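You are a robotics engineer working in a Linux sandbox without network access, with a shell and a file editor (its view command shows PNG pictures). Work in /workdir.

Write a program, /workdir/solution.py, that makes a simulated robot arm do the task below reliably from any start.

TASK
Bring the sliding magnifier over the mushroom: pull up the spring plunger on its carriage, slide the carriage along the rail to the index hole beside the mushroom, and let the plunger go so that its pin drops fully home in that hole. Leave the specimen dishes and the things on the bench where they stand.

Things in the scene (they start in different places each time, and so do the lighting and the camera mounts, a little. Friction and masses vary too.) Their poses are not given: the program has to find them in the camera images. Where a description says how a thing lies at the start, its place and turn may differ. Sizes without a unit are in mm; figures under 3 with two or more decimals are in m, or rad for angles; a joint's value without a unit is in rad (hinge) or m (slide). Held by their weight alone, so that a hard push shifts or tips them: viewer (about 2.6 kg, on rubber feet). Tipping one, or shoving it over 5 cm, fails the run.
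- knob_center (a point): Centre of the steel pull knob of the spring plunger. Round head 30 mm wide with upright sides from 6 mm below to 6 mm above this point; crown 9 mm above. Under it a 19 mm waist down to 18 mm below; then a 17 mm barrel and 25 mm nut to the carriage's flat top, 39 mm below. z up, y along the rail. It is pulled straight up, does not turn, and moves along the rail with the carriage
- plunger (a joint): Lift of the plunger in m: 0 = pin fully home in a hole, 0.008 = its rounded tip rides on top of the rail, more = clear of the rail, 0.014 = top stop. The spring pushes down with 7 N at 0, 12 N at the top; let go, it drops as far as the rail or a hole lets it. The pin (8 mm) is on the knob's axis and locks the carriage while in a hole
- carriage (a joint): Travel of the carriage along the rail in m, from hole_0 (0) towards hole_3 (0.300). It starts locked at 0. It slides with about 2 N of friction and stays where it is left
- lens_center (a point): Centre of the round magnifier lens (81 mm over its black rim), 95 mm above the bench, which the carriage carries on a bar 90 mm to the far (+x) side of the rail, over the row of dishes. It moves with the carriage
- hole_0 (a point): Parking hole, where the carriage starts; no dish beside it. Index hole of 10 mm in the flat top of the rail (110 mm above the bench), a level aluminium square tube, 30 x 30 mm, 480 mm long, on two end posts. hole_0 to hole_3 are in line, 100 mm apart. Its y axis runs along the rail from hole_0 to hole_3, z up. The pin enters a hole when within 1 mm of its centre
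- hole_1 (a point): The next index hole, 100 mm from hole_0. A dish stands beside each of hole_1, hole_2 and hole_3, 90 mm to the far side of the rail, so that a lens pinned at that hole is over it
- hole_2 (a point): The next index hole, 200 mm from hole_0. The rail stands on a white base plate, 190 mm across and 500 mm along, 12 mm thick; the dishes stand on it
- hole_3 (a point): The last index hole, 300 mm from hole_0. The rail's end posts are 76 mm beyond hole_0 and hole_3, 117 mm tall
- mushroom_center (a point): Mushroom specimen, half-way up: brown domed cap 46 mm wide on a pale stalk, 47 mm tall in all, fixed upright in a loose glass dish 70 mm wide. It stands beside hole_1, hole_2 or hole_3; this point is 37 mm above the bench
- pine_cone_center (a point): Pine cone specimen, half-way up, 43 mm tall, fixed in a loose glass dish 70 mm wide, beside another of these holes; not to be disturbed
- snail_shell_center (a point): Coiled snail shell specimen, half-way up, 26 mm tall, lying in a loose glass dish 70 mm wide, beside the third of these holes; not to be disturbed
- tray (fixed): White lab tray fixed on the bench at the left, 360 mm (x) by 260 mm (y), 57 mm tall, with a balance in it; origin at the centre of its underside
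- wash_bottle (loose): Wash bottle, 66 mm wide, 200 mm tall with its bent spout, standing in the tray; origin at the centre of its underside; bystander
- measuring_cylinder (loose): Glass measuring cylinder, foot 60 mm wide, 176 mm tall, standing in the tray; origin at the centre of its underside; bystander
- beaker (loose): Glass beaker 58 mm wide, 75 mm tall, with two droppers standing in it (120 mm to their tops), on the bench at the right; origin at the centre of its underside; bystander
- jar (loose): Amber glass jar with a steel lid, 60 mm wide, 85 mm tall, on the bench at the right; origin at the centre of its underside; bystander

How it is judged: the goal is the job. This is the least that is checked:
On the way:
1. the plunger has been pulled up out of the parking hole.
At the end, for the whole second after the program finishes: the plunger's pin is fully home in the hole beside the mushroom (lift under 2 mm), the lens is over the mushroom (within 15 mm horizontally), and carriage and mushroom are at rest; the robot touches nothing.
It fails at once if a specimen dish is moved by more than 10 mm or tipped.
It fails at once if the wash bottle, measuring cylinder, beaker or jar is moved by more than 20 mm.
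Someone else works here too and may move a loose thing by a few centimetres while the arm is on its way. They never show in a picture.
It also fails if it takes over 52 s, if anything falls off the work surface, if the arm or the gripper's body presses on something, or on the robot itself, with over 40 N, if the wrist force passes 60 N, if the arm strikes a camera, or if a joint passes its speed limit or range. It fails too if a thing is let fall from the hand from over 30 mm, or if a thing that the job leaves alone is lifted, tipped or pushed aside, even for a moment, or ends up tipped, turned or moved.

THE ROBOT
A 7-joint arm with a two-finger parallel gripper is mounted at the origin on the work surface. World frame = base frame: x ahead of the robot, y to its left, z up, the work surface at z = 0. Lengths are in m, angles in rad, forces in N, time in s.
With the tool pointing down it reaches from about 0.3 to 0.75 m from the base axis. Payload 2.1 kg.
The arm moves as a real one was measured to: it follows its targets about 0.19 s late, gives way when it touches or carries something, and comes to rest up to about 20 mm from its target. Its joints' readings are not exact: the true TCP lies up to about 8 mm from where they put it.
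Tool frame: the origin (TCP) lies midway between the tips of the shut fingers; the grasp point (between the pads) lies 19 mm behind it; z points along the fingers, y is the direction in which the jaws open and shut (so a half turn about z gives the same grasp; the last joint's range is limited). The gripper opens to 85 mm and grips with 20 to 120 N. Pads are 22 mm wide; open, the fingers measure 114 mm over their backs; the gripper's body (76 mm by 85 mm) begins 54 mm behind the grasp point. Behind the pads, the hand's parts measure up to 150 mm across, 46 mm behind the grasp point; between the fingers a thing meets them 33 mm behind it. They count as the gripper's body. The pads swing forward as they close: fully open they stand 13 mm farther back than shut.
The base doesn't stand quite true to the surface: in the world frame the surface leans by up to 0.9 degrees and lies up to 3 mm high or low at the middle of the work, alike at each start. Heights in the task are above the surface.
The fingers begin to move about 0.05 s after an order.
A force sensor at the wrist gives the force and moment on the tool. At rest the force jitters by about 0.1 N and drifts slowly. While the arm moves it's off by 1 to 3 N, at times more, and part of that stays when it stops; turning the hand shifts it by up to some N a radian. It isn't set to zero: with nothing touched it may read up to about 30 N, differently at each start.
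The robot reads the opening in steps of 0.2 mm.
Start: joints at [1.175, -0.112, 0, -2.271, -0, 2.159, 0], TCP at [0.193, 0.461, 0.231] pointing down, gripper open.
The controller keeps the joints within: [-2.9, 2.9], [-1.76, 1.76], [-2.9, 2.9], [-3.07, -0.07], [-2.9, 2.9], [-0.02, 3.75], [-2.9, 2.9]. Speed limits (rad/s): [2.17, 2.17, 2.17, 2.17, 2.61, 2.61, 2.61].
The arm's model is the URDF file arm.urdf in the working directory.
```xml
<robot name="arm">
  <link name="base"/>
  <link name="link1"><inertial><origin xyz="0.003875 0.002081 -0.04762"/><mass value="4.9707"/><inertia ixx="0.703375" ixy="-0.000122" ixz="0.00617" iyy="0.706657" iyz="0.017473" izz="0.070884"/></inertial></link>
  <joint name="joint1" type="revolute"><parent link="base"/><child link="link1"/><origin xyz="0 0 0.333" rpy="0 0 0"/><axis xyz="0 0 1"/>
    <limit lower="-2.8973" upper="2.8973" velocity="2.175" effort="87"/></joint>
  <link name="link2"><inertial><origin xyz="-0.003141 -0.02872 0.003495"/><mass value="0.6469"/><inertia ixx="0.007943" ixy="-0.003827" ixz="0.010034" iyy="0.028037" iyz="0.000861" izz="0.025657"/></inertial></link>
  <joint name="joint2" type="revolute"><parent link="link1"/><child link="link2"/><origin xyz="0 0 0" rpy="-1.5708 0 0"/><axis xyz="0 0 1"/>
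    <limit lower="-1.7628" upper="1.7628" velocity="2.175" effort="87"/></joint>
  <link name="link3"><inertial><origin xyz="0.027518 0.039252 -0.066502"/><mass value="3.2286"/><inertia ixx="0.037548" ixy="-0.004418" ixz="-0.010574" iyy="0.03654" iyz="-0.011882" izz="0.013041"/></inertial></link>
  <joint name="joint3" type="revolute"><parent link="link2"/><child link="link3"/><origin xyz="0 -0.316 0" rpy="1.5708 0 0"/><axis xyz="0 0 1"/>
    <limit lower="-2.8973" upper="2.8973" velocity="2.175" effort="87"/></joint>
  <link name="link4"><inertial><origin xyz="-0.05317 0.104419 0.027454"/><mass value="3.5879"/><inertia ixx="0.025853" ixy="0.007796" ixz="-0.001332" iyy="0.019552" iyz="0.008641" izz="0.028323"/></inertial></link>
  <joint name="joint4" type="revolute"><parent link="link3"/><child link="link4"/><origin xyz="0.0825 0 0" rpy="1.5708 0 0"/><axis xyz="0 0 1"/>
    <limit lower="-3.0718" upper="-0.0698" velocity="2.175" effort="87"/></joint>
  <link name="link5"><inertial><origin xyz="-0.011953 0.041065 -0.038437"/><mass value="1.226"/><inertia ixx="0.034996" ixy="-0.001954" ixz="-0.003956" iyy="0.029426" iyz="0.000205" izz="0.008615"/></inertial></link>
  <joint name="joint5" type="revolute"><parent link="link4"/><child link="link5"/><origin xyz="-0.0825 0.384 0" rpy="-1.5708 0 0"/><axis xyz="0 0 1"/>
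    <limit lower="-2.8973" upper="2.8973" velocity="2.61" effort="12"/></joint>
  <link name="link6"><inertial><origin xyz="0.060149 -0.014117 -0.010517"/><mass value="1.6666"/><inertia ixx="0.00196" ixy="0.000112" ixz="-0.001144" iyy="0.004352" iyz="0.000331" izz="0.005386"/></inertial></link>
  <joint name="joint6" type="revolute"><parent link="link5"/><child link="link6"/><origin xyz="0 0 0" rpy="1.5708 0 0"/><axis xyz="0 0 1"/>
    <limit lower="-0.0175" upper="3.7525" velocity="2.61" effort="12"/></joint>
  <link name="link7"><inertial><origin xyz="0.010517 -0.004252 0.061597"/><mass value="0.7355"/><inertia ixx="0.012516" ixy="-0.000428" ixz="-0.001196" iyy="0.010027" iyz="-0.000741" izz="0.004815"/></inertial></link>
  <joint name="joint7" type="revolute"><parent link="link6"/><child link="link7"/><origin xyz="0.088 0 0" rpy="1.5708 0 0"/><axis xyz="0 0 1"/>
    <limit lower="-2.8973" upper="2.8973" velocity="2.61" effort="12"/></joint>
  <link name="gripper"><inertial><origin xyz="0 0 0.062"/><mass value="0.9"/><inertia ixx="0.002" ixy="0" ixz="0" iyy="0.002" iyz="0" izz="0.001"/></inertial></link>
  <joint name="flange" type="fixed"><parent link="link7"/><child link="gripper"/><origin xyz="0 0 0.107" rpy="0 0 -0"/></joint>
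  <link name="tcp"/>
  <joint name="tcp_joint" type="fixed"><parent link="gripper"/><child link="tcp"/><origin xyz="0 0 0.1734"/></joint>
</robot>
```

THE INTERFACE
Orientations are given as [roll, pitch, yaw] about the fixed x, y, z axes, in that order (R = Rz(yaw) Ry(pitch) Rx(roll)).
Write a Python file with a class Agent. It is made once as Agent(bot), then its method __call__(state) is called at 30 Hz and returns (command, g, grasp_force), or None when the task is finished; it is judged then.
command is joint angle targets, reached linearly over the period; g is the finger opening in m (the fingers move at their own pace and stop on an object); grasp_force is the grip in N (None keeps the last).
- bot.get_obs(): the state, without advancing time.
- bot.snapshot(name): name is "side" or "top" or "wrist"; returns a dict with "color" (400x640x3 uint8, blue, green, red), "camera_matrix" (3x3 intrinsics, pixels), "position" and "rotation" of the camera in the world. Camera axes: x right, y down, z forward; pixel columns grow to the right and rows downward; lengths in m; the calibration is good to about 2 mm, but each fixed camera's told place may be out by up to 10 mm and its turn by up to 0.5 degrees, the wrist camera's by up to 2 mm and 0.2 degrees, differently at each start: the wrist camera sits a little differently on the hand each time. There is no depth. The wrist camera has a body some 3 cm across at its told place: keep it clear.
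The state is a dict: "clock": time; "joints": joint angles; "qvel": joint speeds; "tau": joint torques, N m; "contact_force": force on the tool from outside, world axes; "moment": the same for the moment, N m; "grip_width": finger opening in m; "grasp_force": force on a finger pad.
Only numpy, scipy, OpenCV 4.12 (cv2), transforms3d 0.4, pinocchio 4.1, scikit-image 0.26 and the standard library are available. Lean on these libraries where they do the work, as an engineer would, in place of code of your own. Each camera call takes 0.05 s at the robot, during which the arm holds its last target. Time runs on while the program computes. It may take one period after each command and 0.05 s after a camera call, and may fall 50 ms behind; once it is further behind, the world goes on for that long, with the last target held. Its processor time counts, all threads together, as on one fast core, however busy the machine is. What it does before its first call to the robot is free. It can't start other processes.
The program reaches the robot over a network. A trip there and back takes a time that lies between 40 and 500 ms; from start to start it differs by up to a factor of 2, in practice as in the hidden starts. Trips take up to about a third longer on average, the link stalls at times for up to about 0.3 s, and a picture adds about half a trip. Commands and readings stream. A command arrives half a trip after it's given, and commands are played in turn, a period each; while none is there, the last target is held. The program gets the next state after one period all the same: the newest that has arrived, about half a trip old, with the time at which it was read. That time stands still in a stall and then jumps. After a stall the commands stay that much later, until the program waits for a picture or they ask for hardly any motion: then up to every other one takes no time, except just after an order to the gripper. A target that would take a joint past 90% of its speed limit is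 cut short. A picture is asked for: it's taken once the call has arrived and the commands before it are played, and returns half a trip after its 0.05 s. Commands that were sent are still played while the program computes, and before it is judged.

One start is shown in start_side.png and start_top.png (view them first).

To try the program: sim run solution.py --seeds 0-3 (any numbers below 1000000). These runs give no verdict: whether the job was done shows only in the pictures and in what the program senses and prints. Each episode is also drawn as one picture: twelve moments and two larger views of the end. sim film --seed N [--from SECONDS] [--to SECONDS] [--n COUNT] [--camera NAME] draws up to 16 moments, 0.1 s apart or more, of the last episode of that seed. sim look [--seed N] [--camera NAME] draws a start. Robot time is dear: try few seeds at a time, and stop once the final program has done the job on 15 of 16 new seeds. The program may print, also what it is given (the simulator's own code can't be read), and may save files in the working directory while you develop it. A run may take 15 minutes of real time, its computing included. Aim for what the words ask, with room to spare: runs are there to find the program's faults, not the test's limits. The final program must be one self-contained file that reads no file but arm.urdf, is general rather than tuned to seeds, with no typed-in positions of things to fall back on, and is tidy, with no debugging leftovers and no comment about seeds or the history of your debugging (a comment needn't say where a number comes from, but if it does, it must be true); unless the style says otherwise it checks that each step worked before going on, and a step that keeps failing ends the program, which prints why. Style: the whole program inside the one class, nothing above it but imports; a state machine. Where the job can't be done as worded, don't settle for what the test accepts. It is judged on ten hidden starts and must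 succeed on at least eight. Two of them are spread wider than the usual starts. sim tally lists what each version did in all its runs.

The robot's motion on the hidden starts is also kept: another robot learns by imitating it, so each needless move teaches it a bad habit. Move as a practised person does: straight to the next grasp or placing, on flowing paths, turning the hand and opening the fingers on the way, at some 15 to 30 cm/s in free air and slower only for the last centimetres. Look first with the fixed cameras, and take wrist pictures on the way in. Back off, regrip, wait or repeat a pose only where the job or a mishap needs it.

View /workdir/start_side.png

View /workdir/start_top.png

```bash
cd /workdir; ls -la; sim --help; sim run --help; sim look --help; sim film --help; nproc; python -V
```

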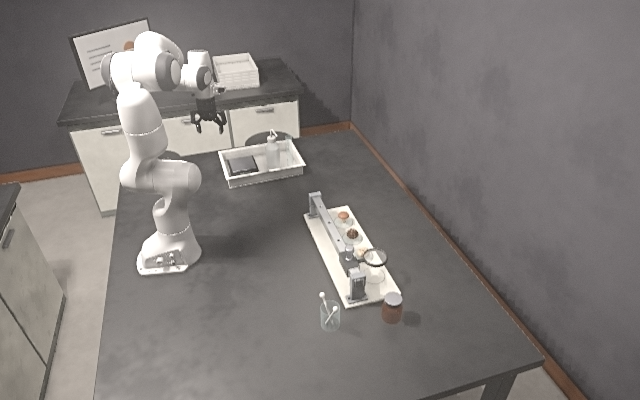

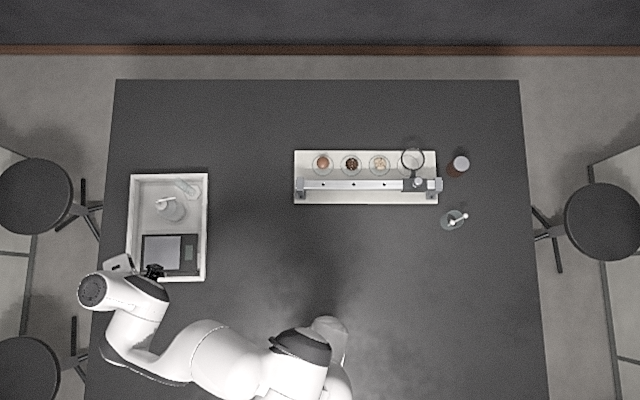

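```text
total 684
drwxr-xr-x  3 agent agent   4096 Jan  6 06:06 .
drwxr-xr-x 23 root  root    4096 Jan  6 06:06 ..
-rw-r--r--  1 agent agent   3563 Jan  1  1970 arm.urdf
drwxr-xr-x  2 agent agent   4096 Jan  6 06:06 pics
-rw-r--r--  1 agent agent 308158 Jan  1  1970 start_side.png
-rw-r--r--  1 agent agent 372448 Jan  1  1970 start_top.png
usage: sim [-h] {run,look,film,tally} ...

positional arguments:
  {run,look,film,tally}

options:
  -h, --help            show this help message and exit
usage: sim run [-h] [--seeds SEEDS] [--film] program

positional arguments:
  program

options:
  -h, --help     show this help message and exit
  --seeds SEEDS
  --film
usage: sim look [-h] [--seed SEED] [--camera CAMERA]

options:
  -h, --help       show this help message and exit
  --seed SEED
  --camera CAMERA
usage: sim film [-h] [--seed SEED] [--from START] [--to STOP] [--n N]
                [--camera CAMERA]

options:
  -h, --help       show this help message and exit
  --seed SEED
  --from START
  --to STOP
  --n N
  --camera CAMERA
4
Python 3.13.15
```

```bash
cd /workdir; for s in 0 1 2; do sim look --seed $s; done; sim look --seed 0 --camera wrist; ls -la pics; python -c "import cv2, pinocchio, skimage, matplotlib"
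```

```text
picture: /workdir/pics/look_1.png
picture: /workdir/pics/look_2.png
picture: /workdir/pics/look_3.png
picture: /workdir/pics/look_4.png
total 1324
drwxr-xr-x 2 agent agent   4096 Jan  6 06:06 .
drwxr-xr-x 3 agent agent   4096 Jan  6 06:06 ..
-rw-r--r-- 1 agent agent 320770 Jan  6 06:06 look_1.png
-rw-r--r-- 1 agent agent 354932 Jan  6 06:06 look_2.png
-rw-r--r-- 1 agent agent 315684 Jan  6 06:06 look_3.png
-rw-r--r-- 1 agent agent 346057 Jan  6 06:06 look_4.png
Traceback (most recent call last):
  File "<string>", line 1, in <module>
    import cv2, pinocchio, skimage, matplotlib
ModuleNotFoundError: No module named 'matplotlib'
```

View /workdir/pics/look_1.png

View /workdir/pics/look_2.png

View /workdir/pics/look_4.png

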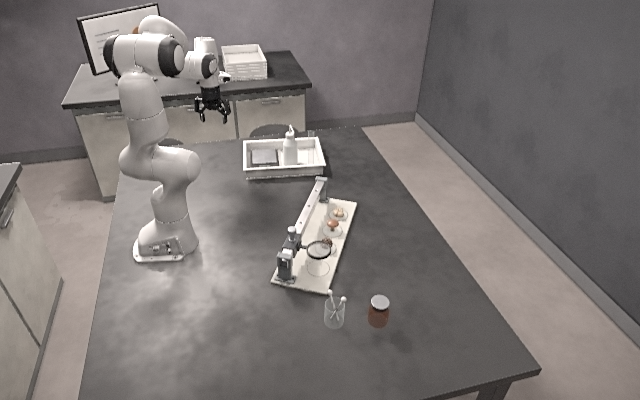

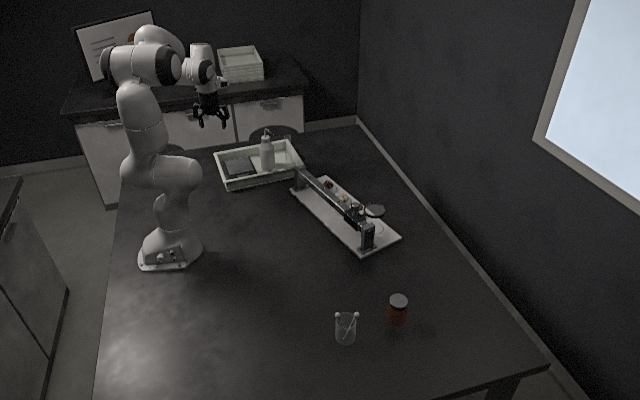

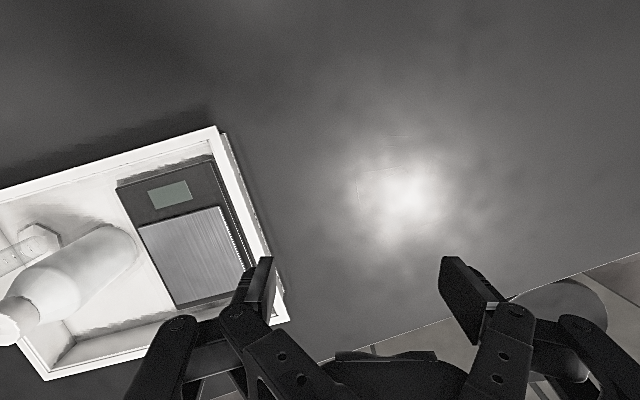

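```bash
cd /workdir; mkdir -p dev data; cat > dev/snap.py <<'E'
import numpy as np, pickle, time, os
class Agent:
    def __init__(s,bot): s.bot=bot
    def __call__(s,st):
        d={'state':st}
        for n in ('top','side','wrist'):
            d[n]=s.bot.snapshot(n); print(n,s.bot.get_obs()['clock'],d[n]['position'],d[n]['camera_matrix'].ravel(),np.round(d[n]['rotation'],3).ravel())
        print(st)
        k=len([f for f in os.listdir('data') if f.startswith('snap')])
        pickle.dump(d,open('data/snap_%d_%d.pkl'%(k,int(d['top']['color'].sum())),'wb'))
        return None
E
sim run dev/snap.py --seeds 0-1; ls data
for s in $(seq 0 23); do sim look --seed $s --camera top; done | tail -1
```

```text
seed 0: ran (1.77 s)
  peaks (forces smoothed over 0.04 s; joint_speed as a share of its limit): {'wrist_N': 0.03, 'joint_speed': 0.0}
  printed:
    top 0.1083 [ 0.22082085 -0.01917931  1.48201631] [438.42526735   0.         317.18590314   0.         438.42526735
     192.98627599   0.           0.           1.        ] [-2.937  0.01  -1.596]
    side 0.2583 [ 0.17137544 -1.25099879  1.03707044] [431.58349795   0.         315.54996748   0.         431.58349795
     199.86712679   0.           0.           1.        ] [-2.195 -0.005 -0.256]
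    wrist 0.45 [0.1804416  0.37628034 0.37231304] [285.78417229   0.         317.58615877   0.         285.78417229
     197.50270249   0.           0.           1.        ] [2.816 0.    2.746]
    {'clock': 0.0, 'joints': array([ 1.17499679e+00, -1.07160985e-01,  6.19564972e-06, -2.27072741e+00,
           -1.24588432e-09,  2.15920957e+00,  6.27762452e-06]), 'qvel': array([-0.00224785, -0.001226  , -0.00187444, -0.00032616,  0.0009942 ,
            0.00356844,  0.00013568]), 'tau': array([ 7.01455756e-03, -2.70500582e+01, -1.07198236e-01,  2.27367824e+01,
            5.75367944e-01,  2.54422634e+00, -6.09294623e-02]), 'contact_force': array([  3.74949114,   7.25689732, -12.15851609]), 'moment': array([ 0.17585516, -0.22745174, -0.08315899]), 'grasp_force': 0.0, 'grip_width': 0.08547}
seed 1: ran (1.73 s)
  peaks (forces smoothed over 0.04 s; joint_speed as a share of its limit): {'wrist_N': 0.03, 'joint_speed': 0.0}
  printed:
    top 0.1083 [ 0.19830913 -0.00723514  1.49991897] [438.42526735   0.         317.18590314   0.         438.42526735
     192.98627599   0.           0.           1.        ] [-2.931  0.02  -1.608]
    side 0.2583 [ 0.17100477 -1.23720126  1.05207546] [431.58349795   0.         315.54996748   0.         431.58349795
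     199.86712679   0.           0.           1.        ] [-2.207  0.023 -0.279]
    wrist 0.4 [0.18044108 0.37628032 0.3723159 ] [285.78417229   0.         317.58615877   0.         285.78417229
     197.50270249   0.           0.           1.        ] [2.816 0.    2.746]
    {'clock': 0.0, 'joints': array([ 1.17500075e+00, -1.07157352e-01,  6.67520233e-07, -2.27073135e+00,
            1.11853120e-06,  2.15922006e+00, -1.55748158e-06]), 'qvel': array([-0.00192805, -0.00041384,  0.00229789,  0.00156572,  0.00126872,
            0.00190847,  0.00076221]), 'tau': array([ 7.70048225e-03, -2.70449543e+01, -1.04744590e-01,  2.27428580e+01,
            5.79914461e-01,  2.54618661e+00, -6.10093761e-02]), 'contact_force': array([ 1.09458962, -6.88229504, -3.13426872]), 'moment': array([-0.07455911,  0.02022966, -0.08452372]), 'grasp_force': 0.0, 'grip_width': 0.08547}
2 run
snap_0_76817080.pkl
snap_1_72786209.pkl
picture: /workdir/pics/look_28.png
```

```bash
cd /workdir; python - <<'E'
import cv2,numpy as np
ims=[cv2.imread(f'pics/look_{i}.png') for i in range(5,29)]
for k in range(2):
    t=[cv2.resize(i[60:300,170:530],None,fx=1.5,fy=1.5,interpolation=cv2.INTER_CUBIC) for i in ims[12*k:12*k+12]]
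    cv2.imwrite(f'data/m{k}.png',np.vstack([np.hstack(t[3*r:3*r+3]) for r in range(4)]))
E
```

View /workdir/data/m0.png

View /workdir/data/m1.png

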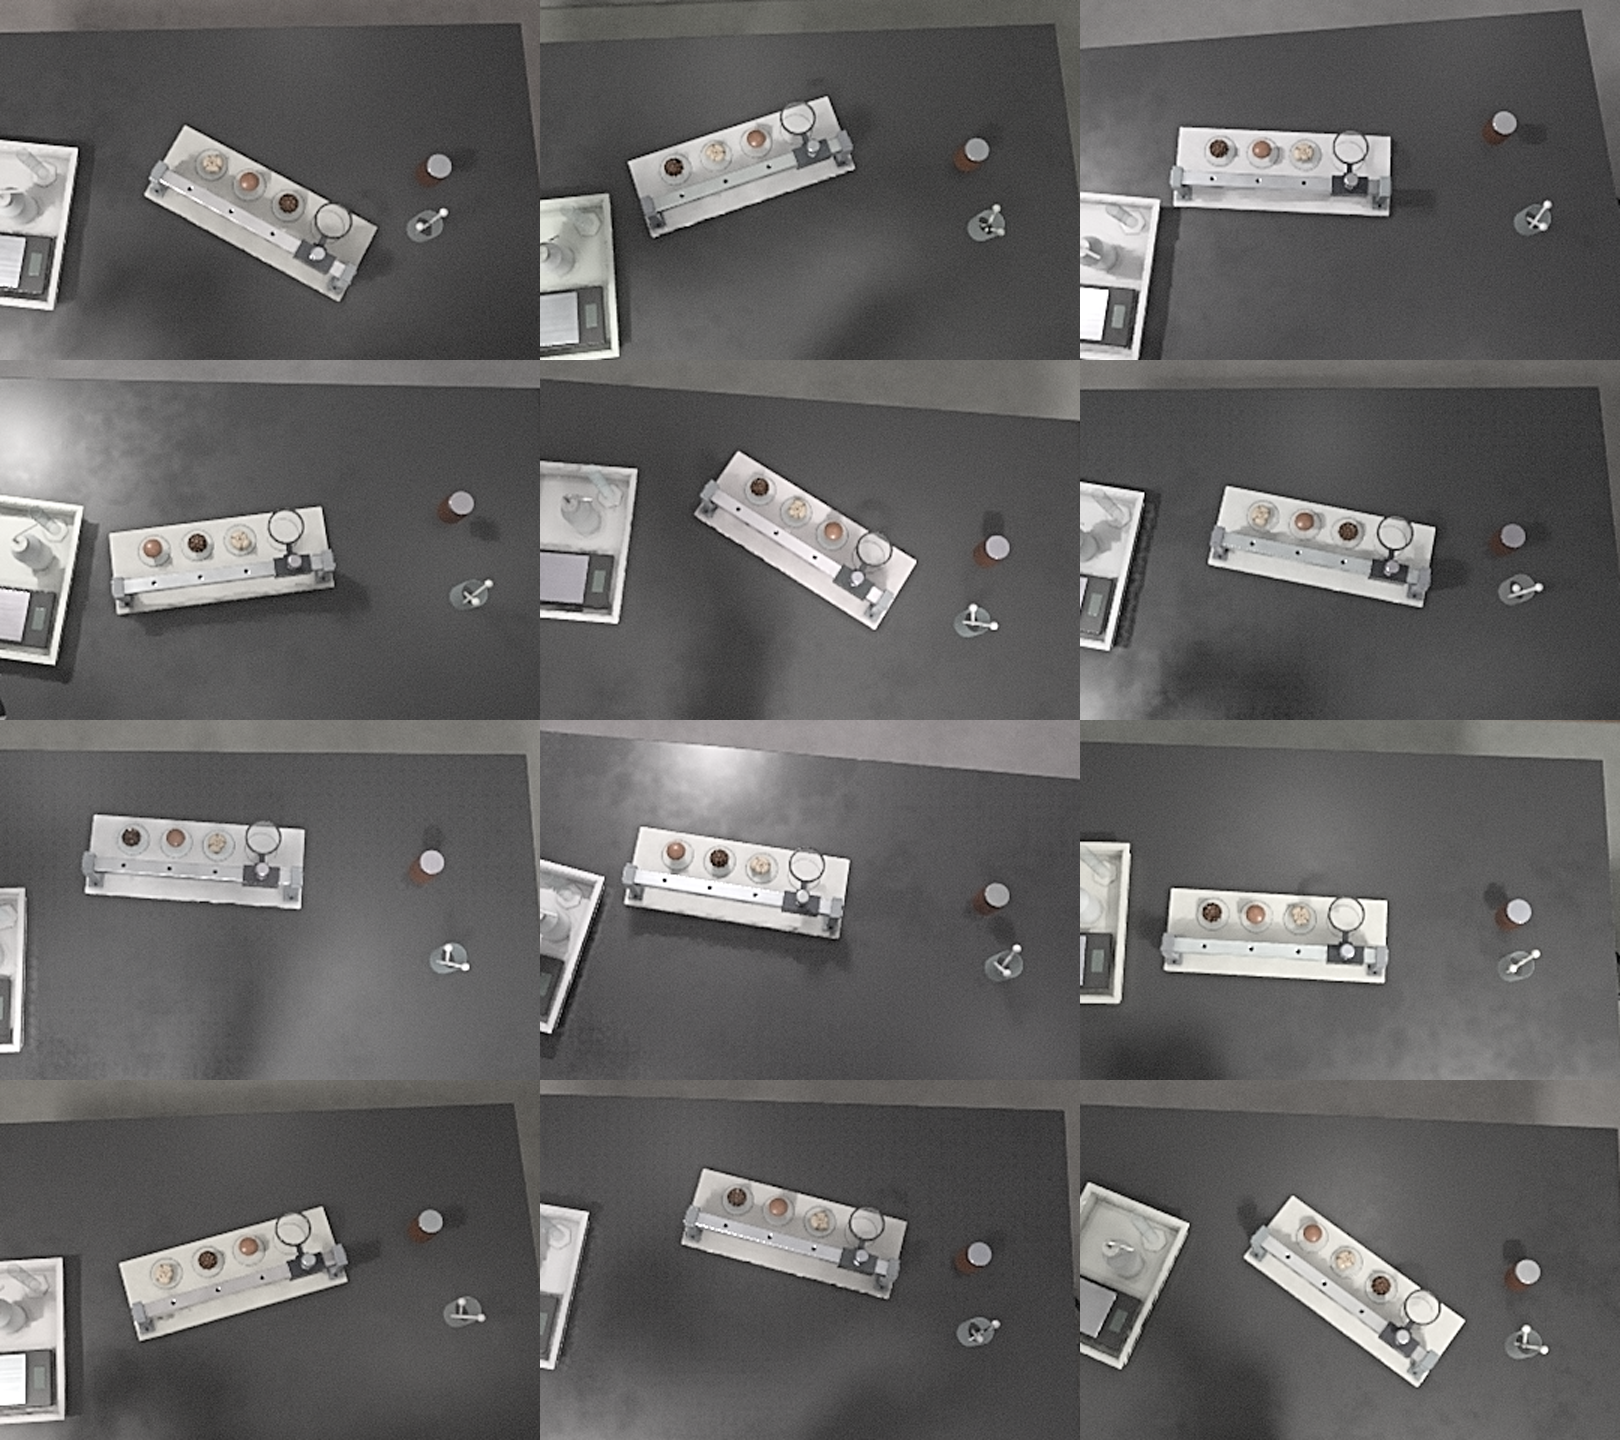

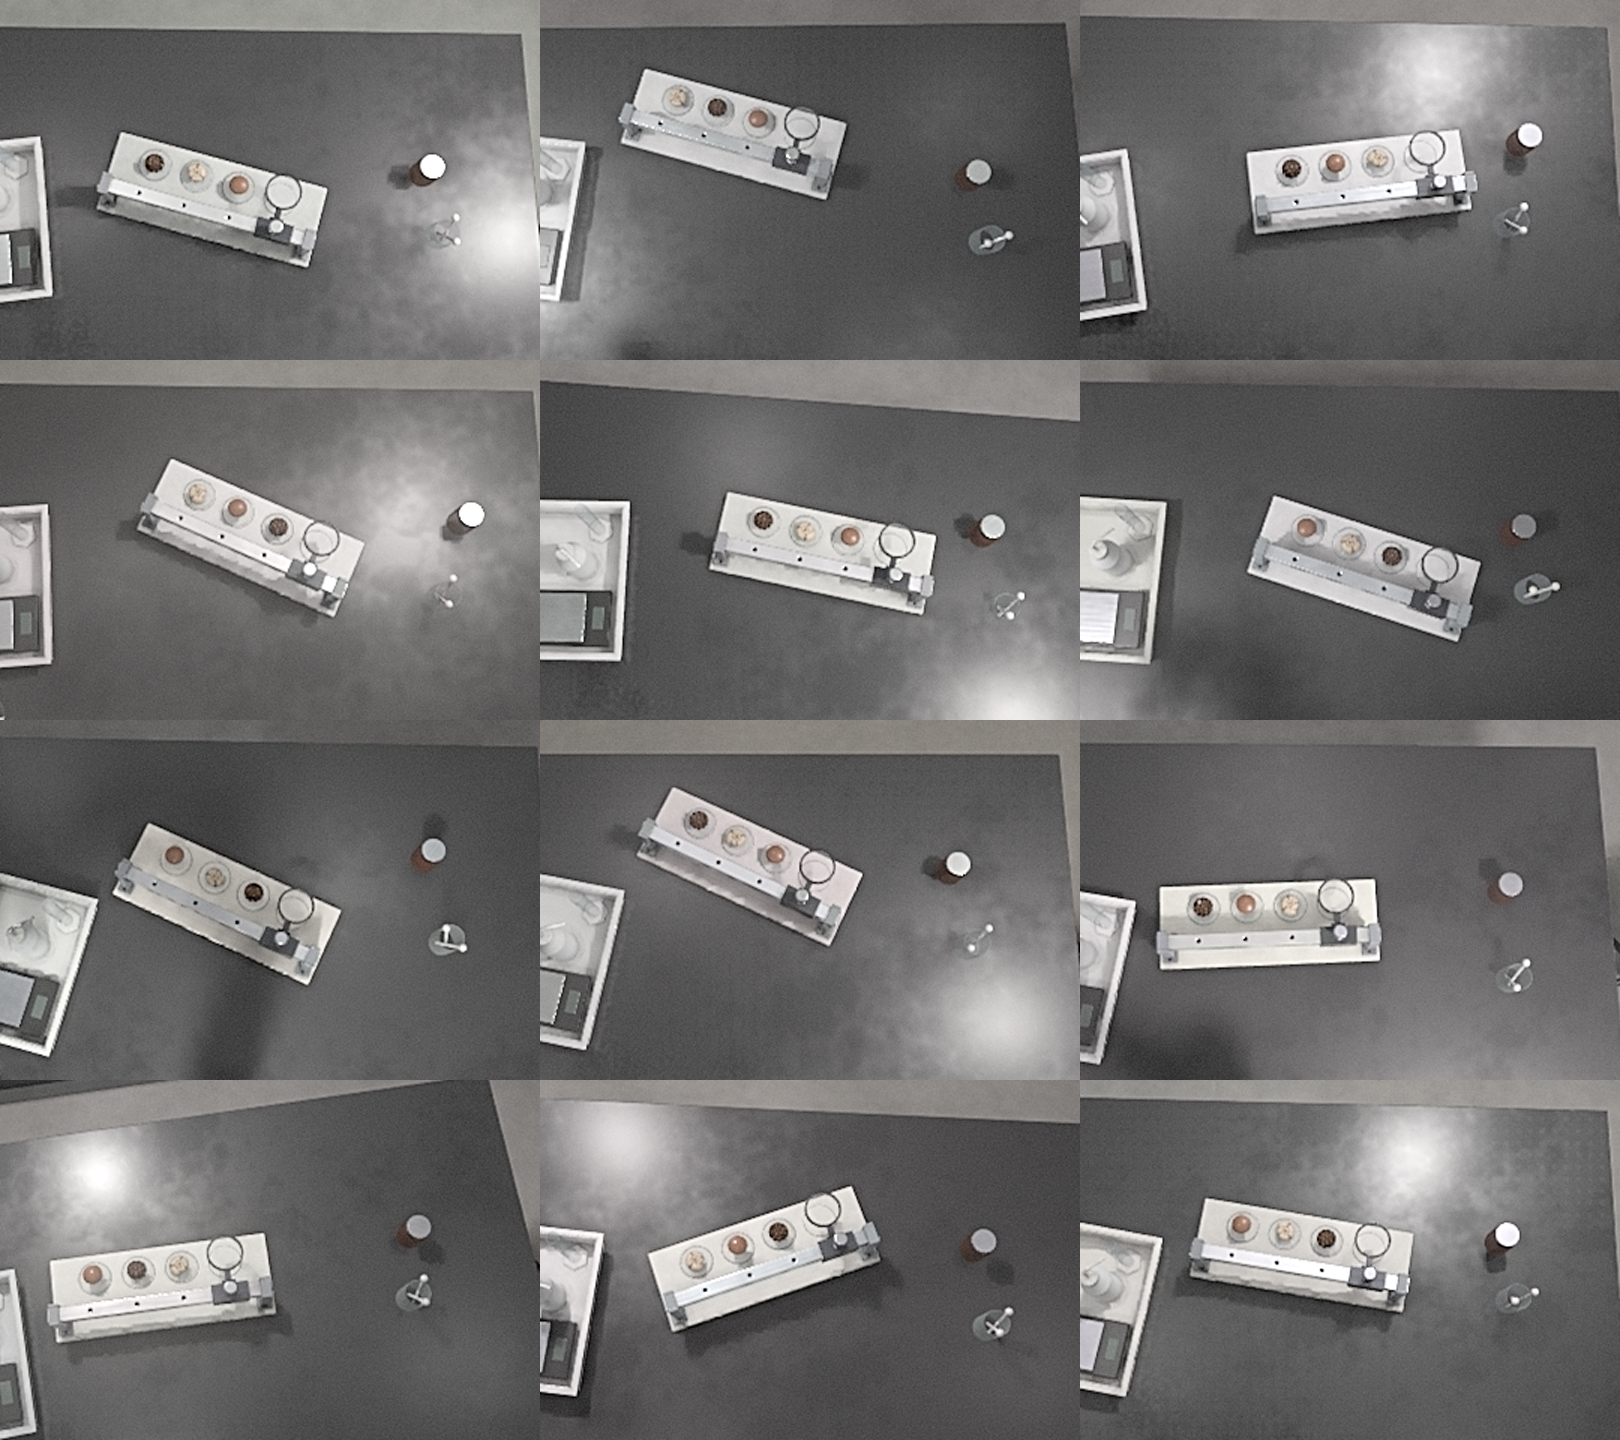

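```bash
cd /workdir; cat > dev/vis0.py <<'E'
import numpy as np, cv2, pickle, glob, time
from scipy.spatial.transform import Rotation as Rot
def project(shot,P):
    R=Rot.from_euler('xyz',shot['rotation']).as_matrix()
    c=(np.asarray(P)-shot['position'])@R
    u=c@np.asarray(shot['camera_matrix']).T
    return u[...,:2]/u[...,2:]
def rectify(shot,img,origin,yaw,res,shape):
    # rows along x, cols along y
    R=Rot.from_euler('xyz',shot['rotation']).as_matrix()
    ex=np.array([np.cos(yaw),np.sin(yaw),0]);ey=np.array([-np.sin(yaw),np.cos(yaw),0])
    o=np.asarray(origin)-ex*res*(shape[0]-1)/2-ey*res*(shape[1]-1)/2
    H=shot['camera_matrix']@R.T@np.c_[ey*res,ex*res,o-shot['position']]
    return cv2.warpPerspective(img,H,shape[::-1],flags=cv2.INTER_LINEAR|cv2.WARP_INVERSE_MAP,borderMode=cv2.BORDER_REPLICATE)
def find_plate(shot):
    g=np.log(cv2.cvtColor(shot['color'],cv2.COLOR_BGR2GRAY).astype(np.float32)+10)
    res=.005;n=261;best=(-9,)
    c=np.array([.55,0,.012])
    for yaw in np.radians(np.arange(-70,71,2)):
        v=rectify(shot,g,c,yaw,res,(n,n))
        a=cv2.blur(v,(91,3));b=cv2.blur(v,(3,31))
        sh=lambda m,i,j:np.roll(m,(-i,-j),(0,1))
        s=np.stack([sh(a,17,0)-sh(a,21,0),sh(a,-17,0)-sh(a,-21,0),sh(b,0,48)-sh(b,0,52),sh(b,0,-48)-sh(b,0,-52)])
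        s=s.min(0)+s.mean(0)
        i,j=np.unravel_index(s.argmax(),s.shape)
        if s[i,j]>best[0]:
            best=(s[i,j],c+Rot.from_euler('z',yaw).apply([(i-130)*res,(j-130)*res,0]),yaw)
    return best
if __name__=='__main__':
    ds=[pickle.load(open(f,'rb'))['top'] for f in sorted(glob.glob('data/snap*'))]
    out=[]
    for d in ds:
        t=time.time();s,c,y=find_plate(d);print(s,c,y,time.time()-t)
        out.append(np.hstack([rectify(d,d['color'],[c[0],c[1],z],y,.0007,(400,800)) for z in (.012,.11)]))
    cv2.imwrite('data/o.png',np.vstack(out))
    for i in range(5,29):
        d=dict(ds[0]);d['color']=cv2.imread(f'pics/look_{i}.png');print(find_plate(d))
E
python dev/vis0.py
```

View /workdir/data/o.png

```text
1.7422888 [ 0.49933013 -0.09776279  0.012     ] -0.5235987755982988 0.5008924007415771
1.785177 [0.60575836 0.05491817 0.012     ] 0.3141592653589793 0.46274852752685547
(np.float32(1.744958), array([ 0.49933013, -0.09776279,  0.012     ]), np.float64(-0.5235987755982988))
(np.float32(1.4772803), array([0.61235828, 0.03333834, 0.012     ]), np.float64(0.3490658503988659))
(np.float32(1.4678795), array([0.59841198, 0.03010449, 0.012     ]), np.float64(-0.10471975511965978))
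(np.float32(1.4644829), array([ 0.52618224, -0.01255843,  0.012     ]), np.float64(0.10471975511965978))
(np.float32(1.3518877), array([ 0.57468255, -0.11063802,  0.012     ]), np.float64(-0.6283185307179586))
(np.float32(1.8602418), array([ 0.56095169, -0.05941431,  0.012     ]), np.float64(-0.24434609527920614))
(np.float32(1.2784178), array([0.67064173, 0.04765054, 0.012     ]), np.float64(-0.10471975511965978))
(np.float32(1.2174929), array([0.620124  , 0.04132342, 0.012     ]), np.float64(-0.20943951023931956))
(np.float32(1.6512828), array([0.4932852 , 0.04907577, 0.012     ]), np.float64(-0.06981317007977318))
(np.float32(1.5378464), array([ 0.54522838, -0.03777872,  0.012     ]), np.float64(0.2792526803190927))
(np.float32(1.5058972), array([ 0.6360752 , -0.09105526,  0.012     ]), np.float64(-0.3141592653589793))
(np.float32(1.4850899), array([ 0.50148444, -0.12706786,  0.012     ]), np.float64(-0.6632251157578453))
(np.float32(1.3385866), array([0.53252395, 0.01093562, 0.012     ]), np.float64(-0.3141592653589793))
(np.float32(1.3717215), array([0.68718303, 0.05005813, 0.012     ]), np.float64(-0.3141592653589793))
(np.float32(0.98206556), array([ 0.57012924, -0.14368303,  0.012     ]), np.float64(0.10471975511965978))
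(np.float32(0.7670132), array([ 0.5843112, -0.0779278,  0.012    ]), np.float64(-0.4537856055185257))
(np.float32(1.2141131), array([ 0.54282059, -0.15280202,  0.012     ]), np.float64(-0.24434609527920614))
(np.float32(1.6816261), array([ 0.5046737 , -0.15377102,  0.012     ]), np.float64(-0.3490658503988659))
(np.float32(1.4214388), array([ 0.57179371, -0.02291362,  0.012     ]), np.float64(-0.4886921905584123))
(np.float32(1.1557349), array([0.65763358, 0.01072441, 0.012     ]), np.float64(-0.4886921905584123))
(np.float32(1.6548096), array([0.52274676, 0.06408792, 0.012     ]), np.float64(0.03490658503988659))
(np.float32(0.9636737), array([0.51652086, 0.12719728, 0.012     ]), np.float64(0.10471975511965978))
(np.float32(1.4773486), array([ 0.58150184, -0.01605099,  0.012     ]), np.float64(0.3141592653589793))
(np.float32(1.1323696), array([ 0.58808635, -0.01320721,  0.012     ]), np.float64(-0.20943951023931956))
```

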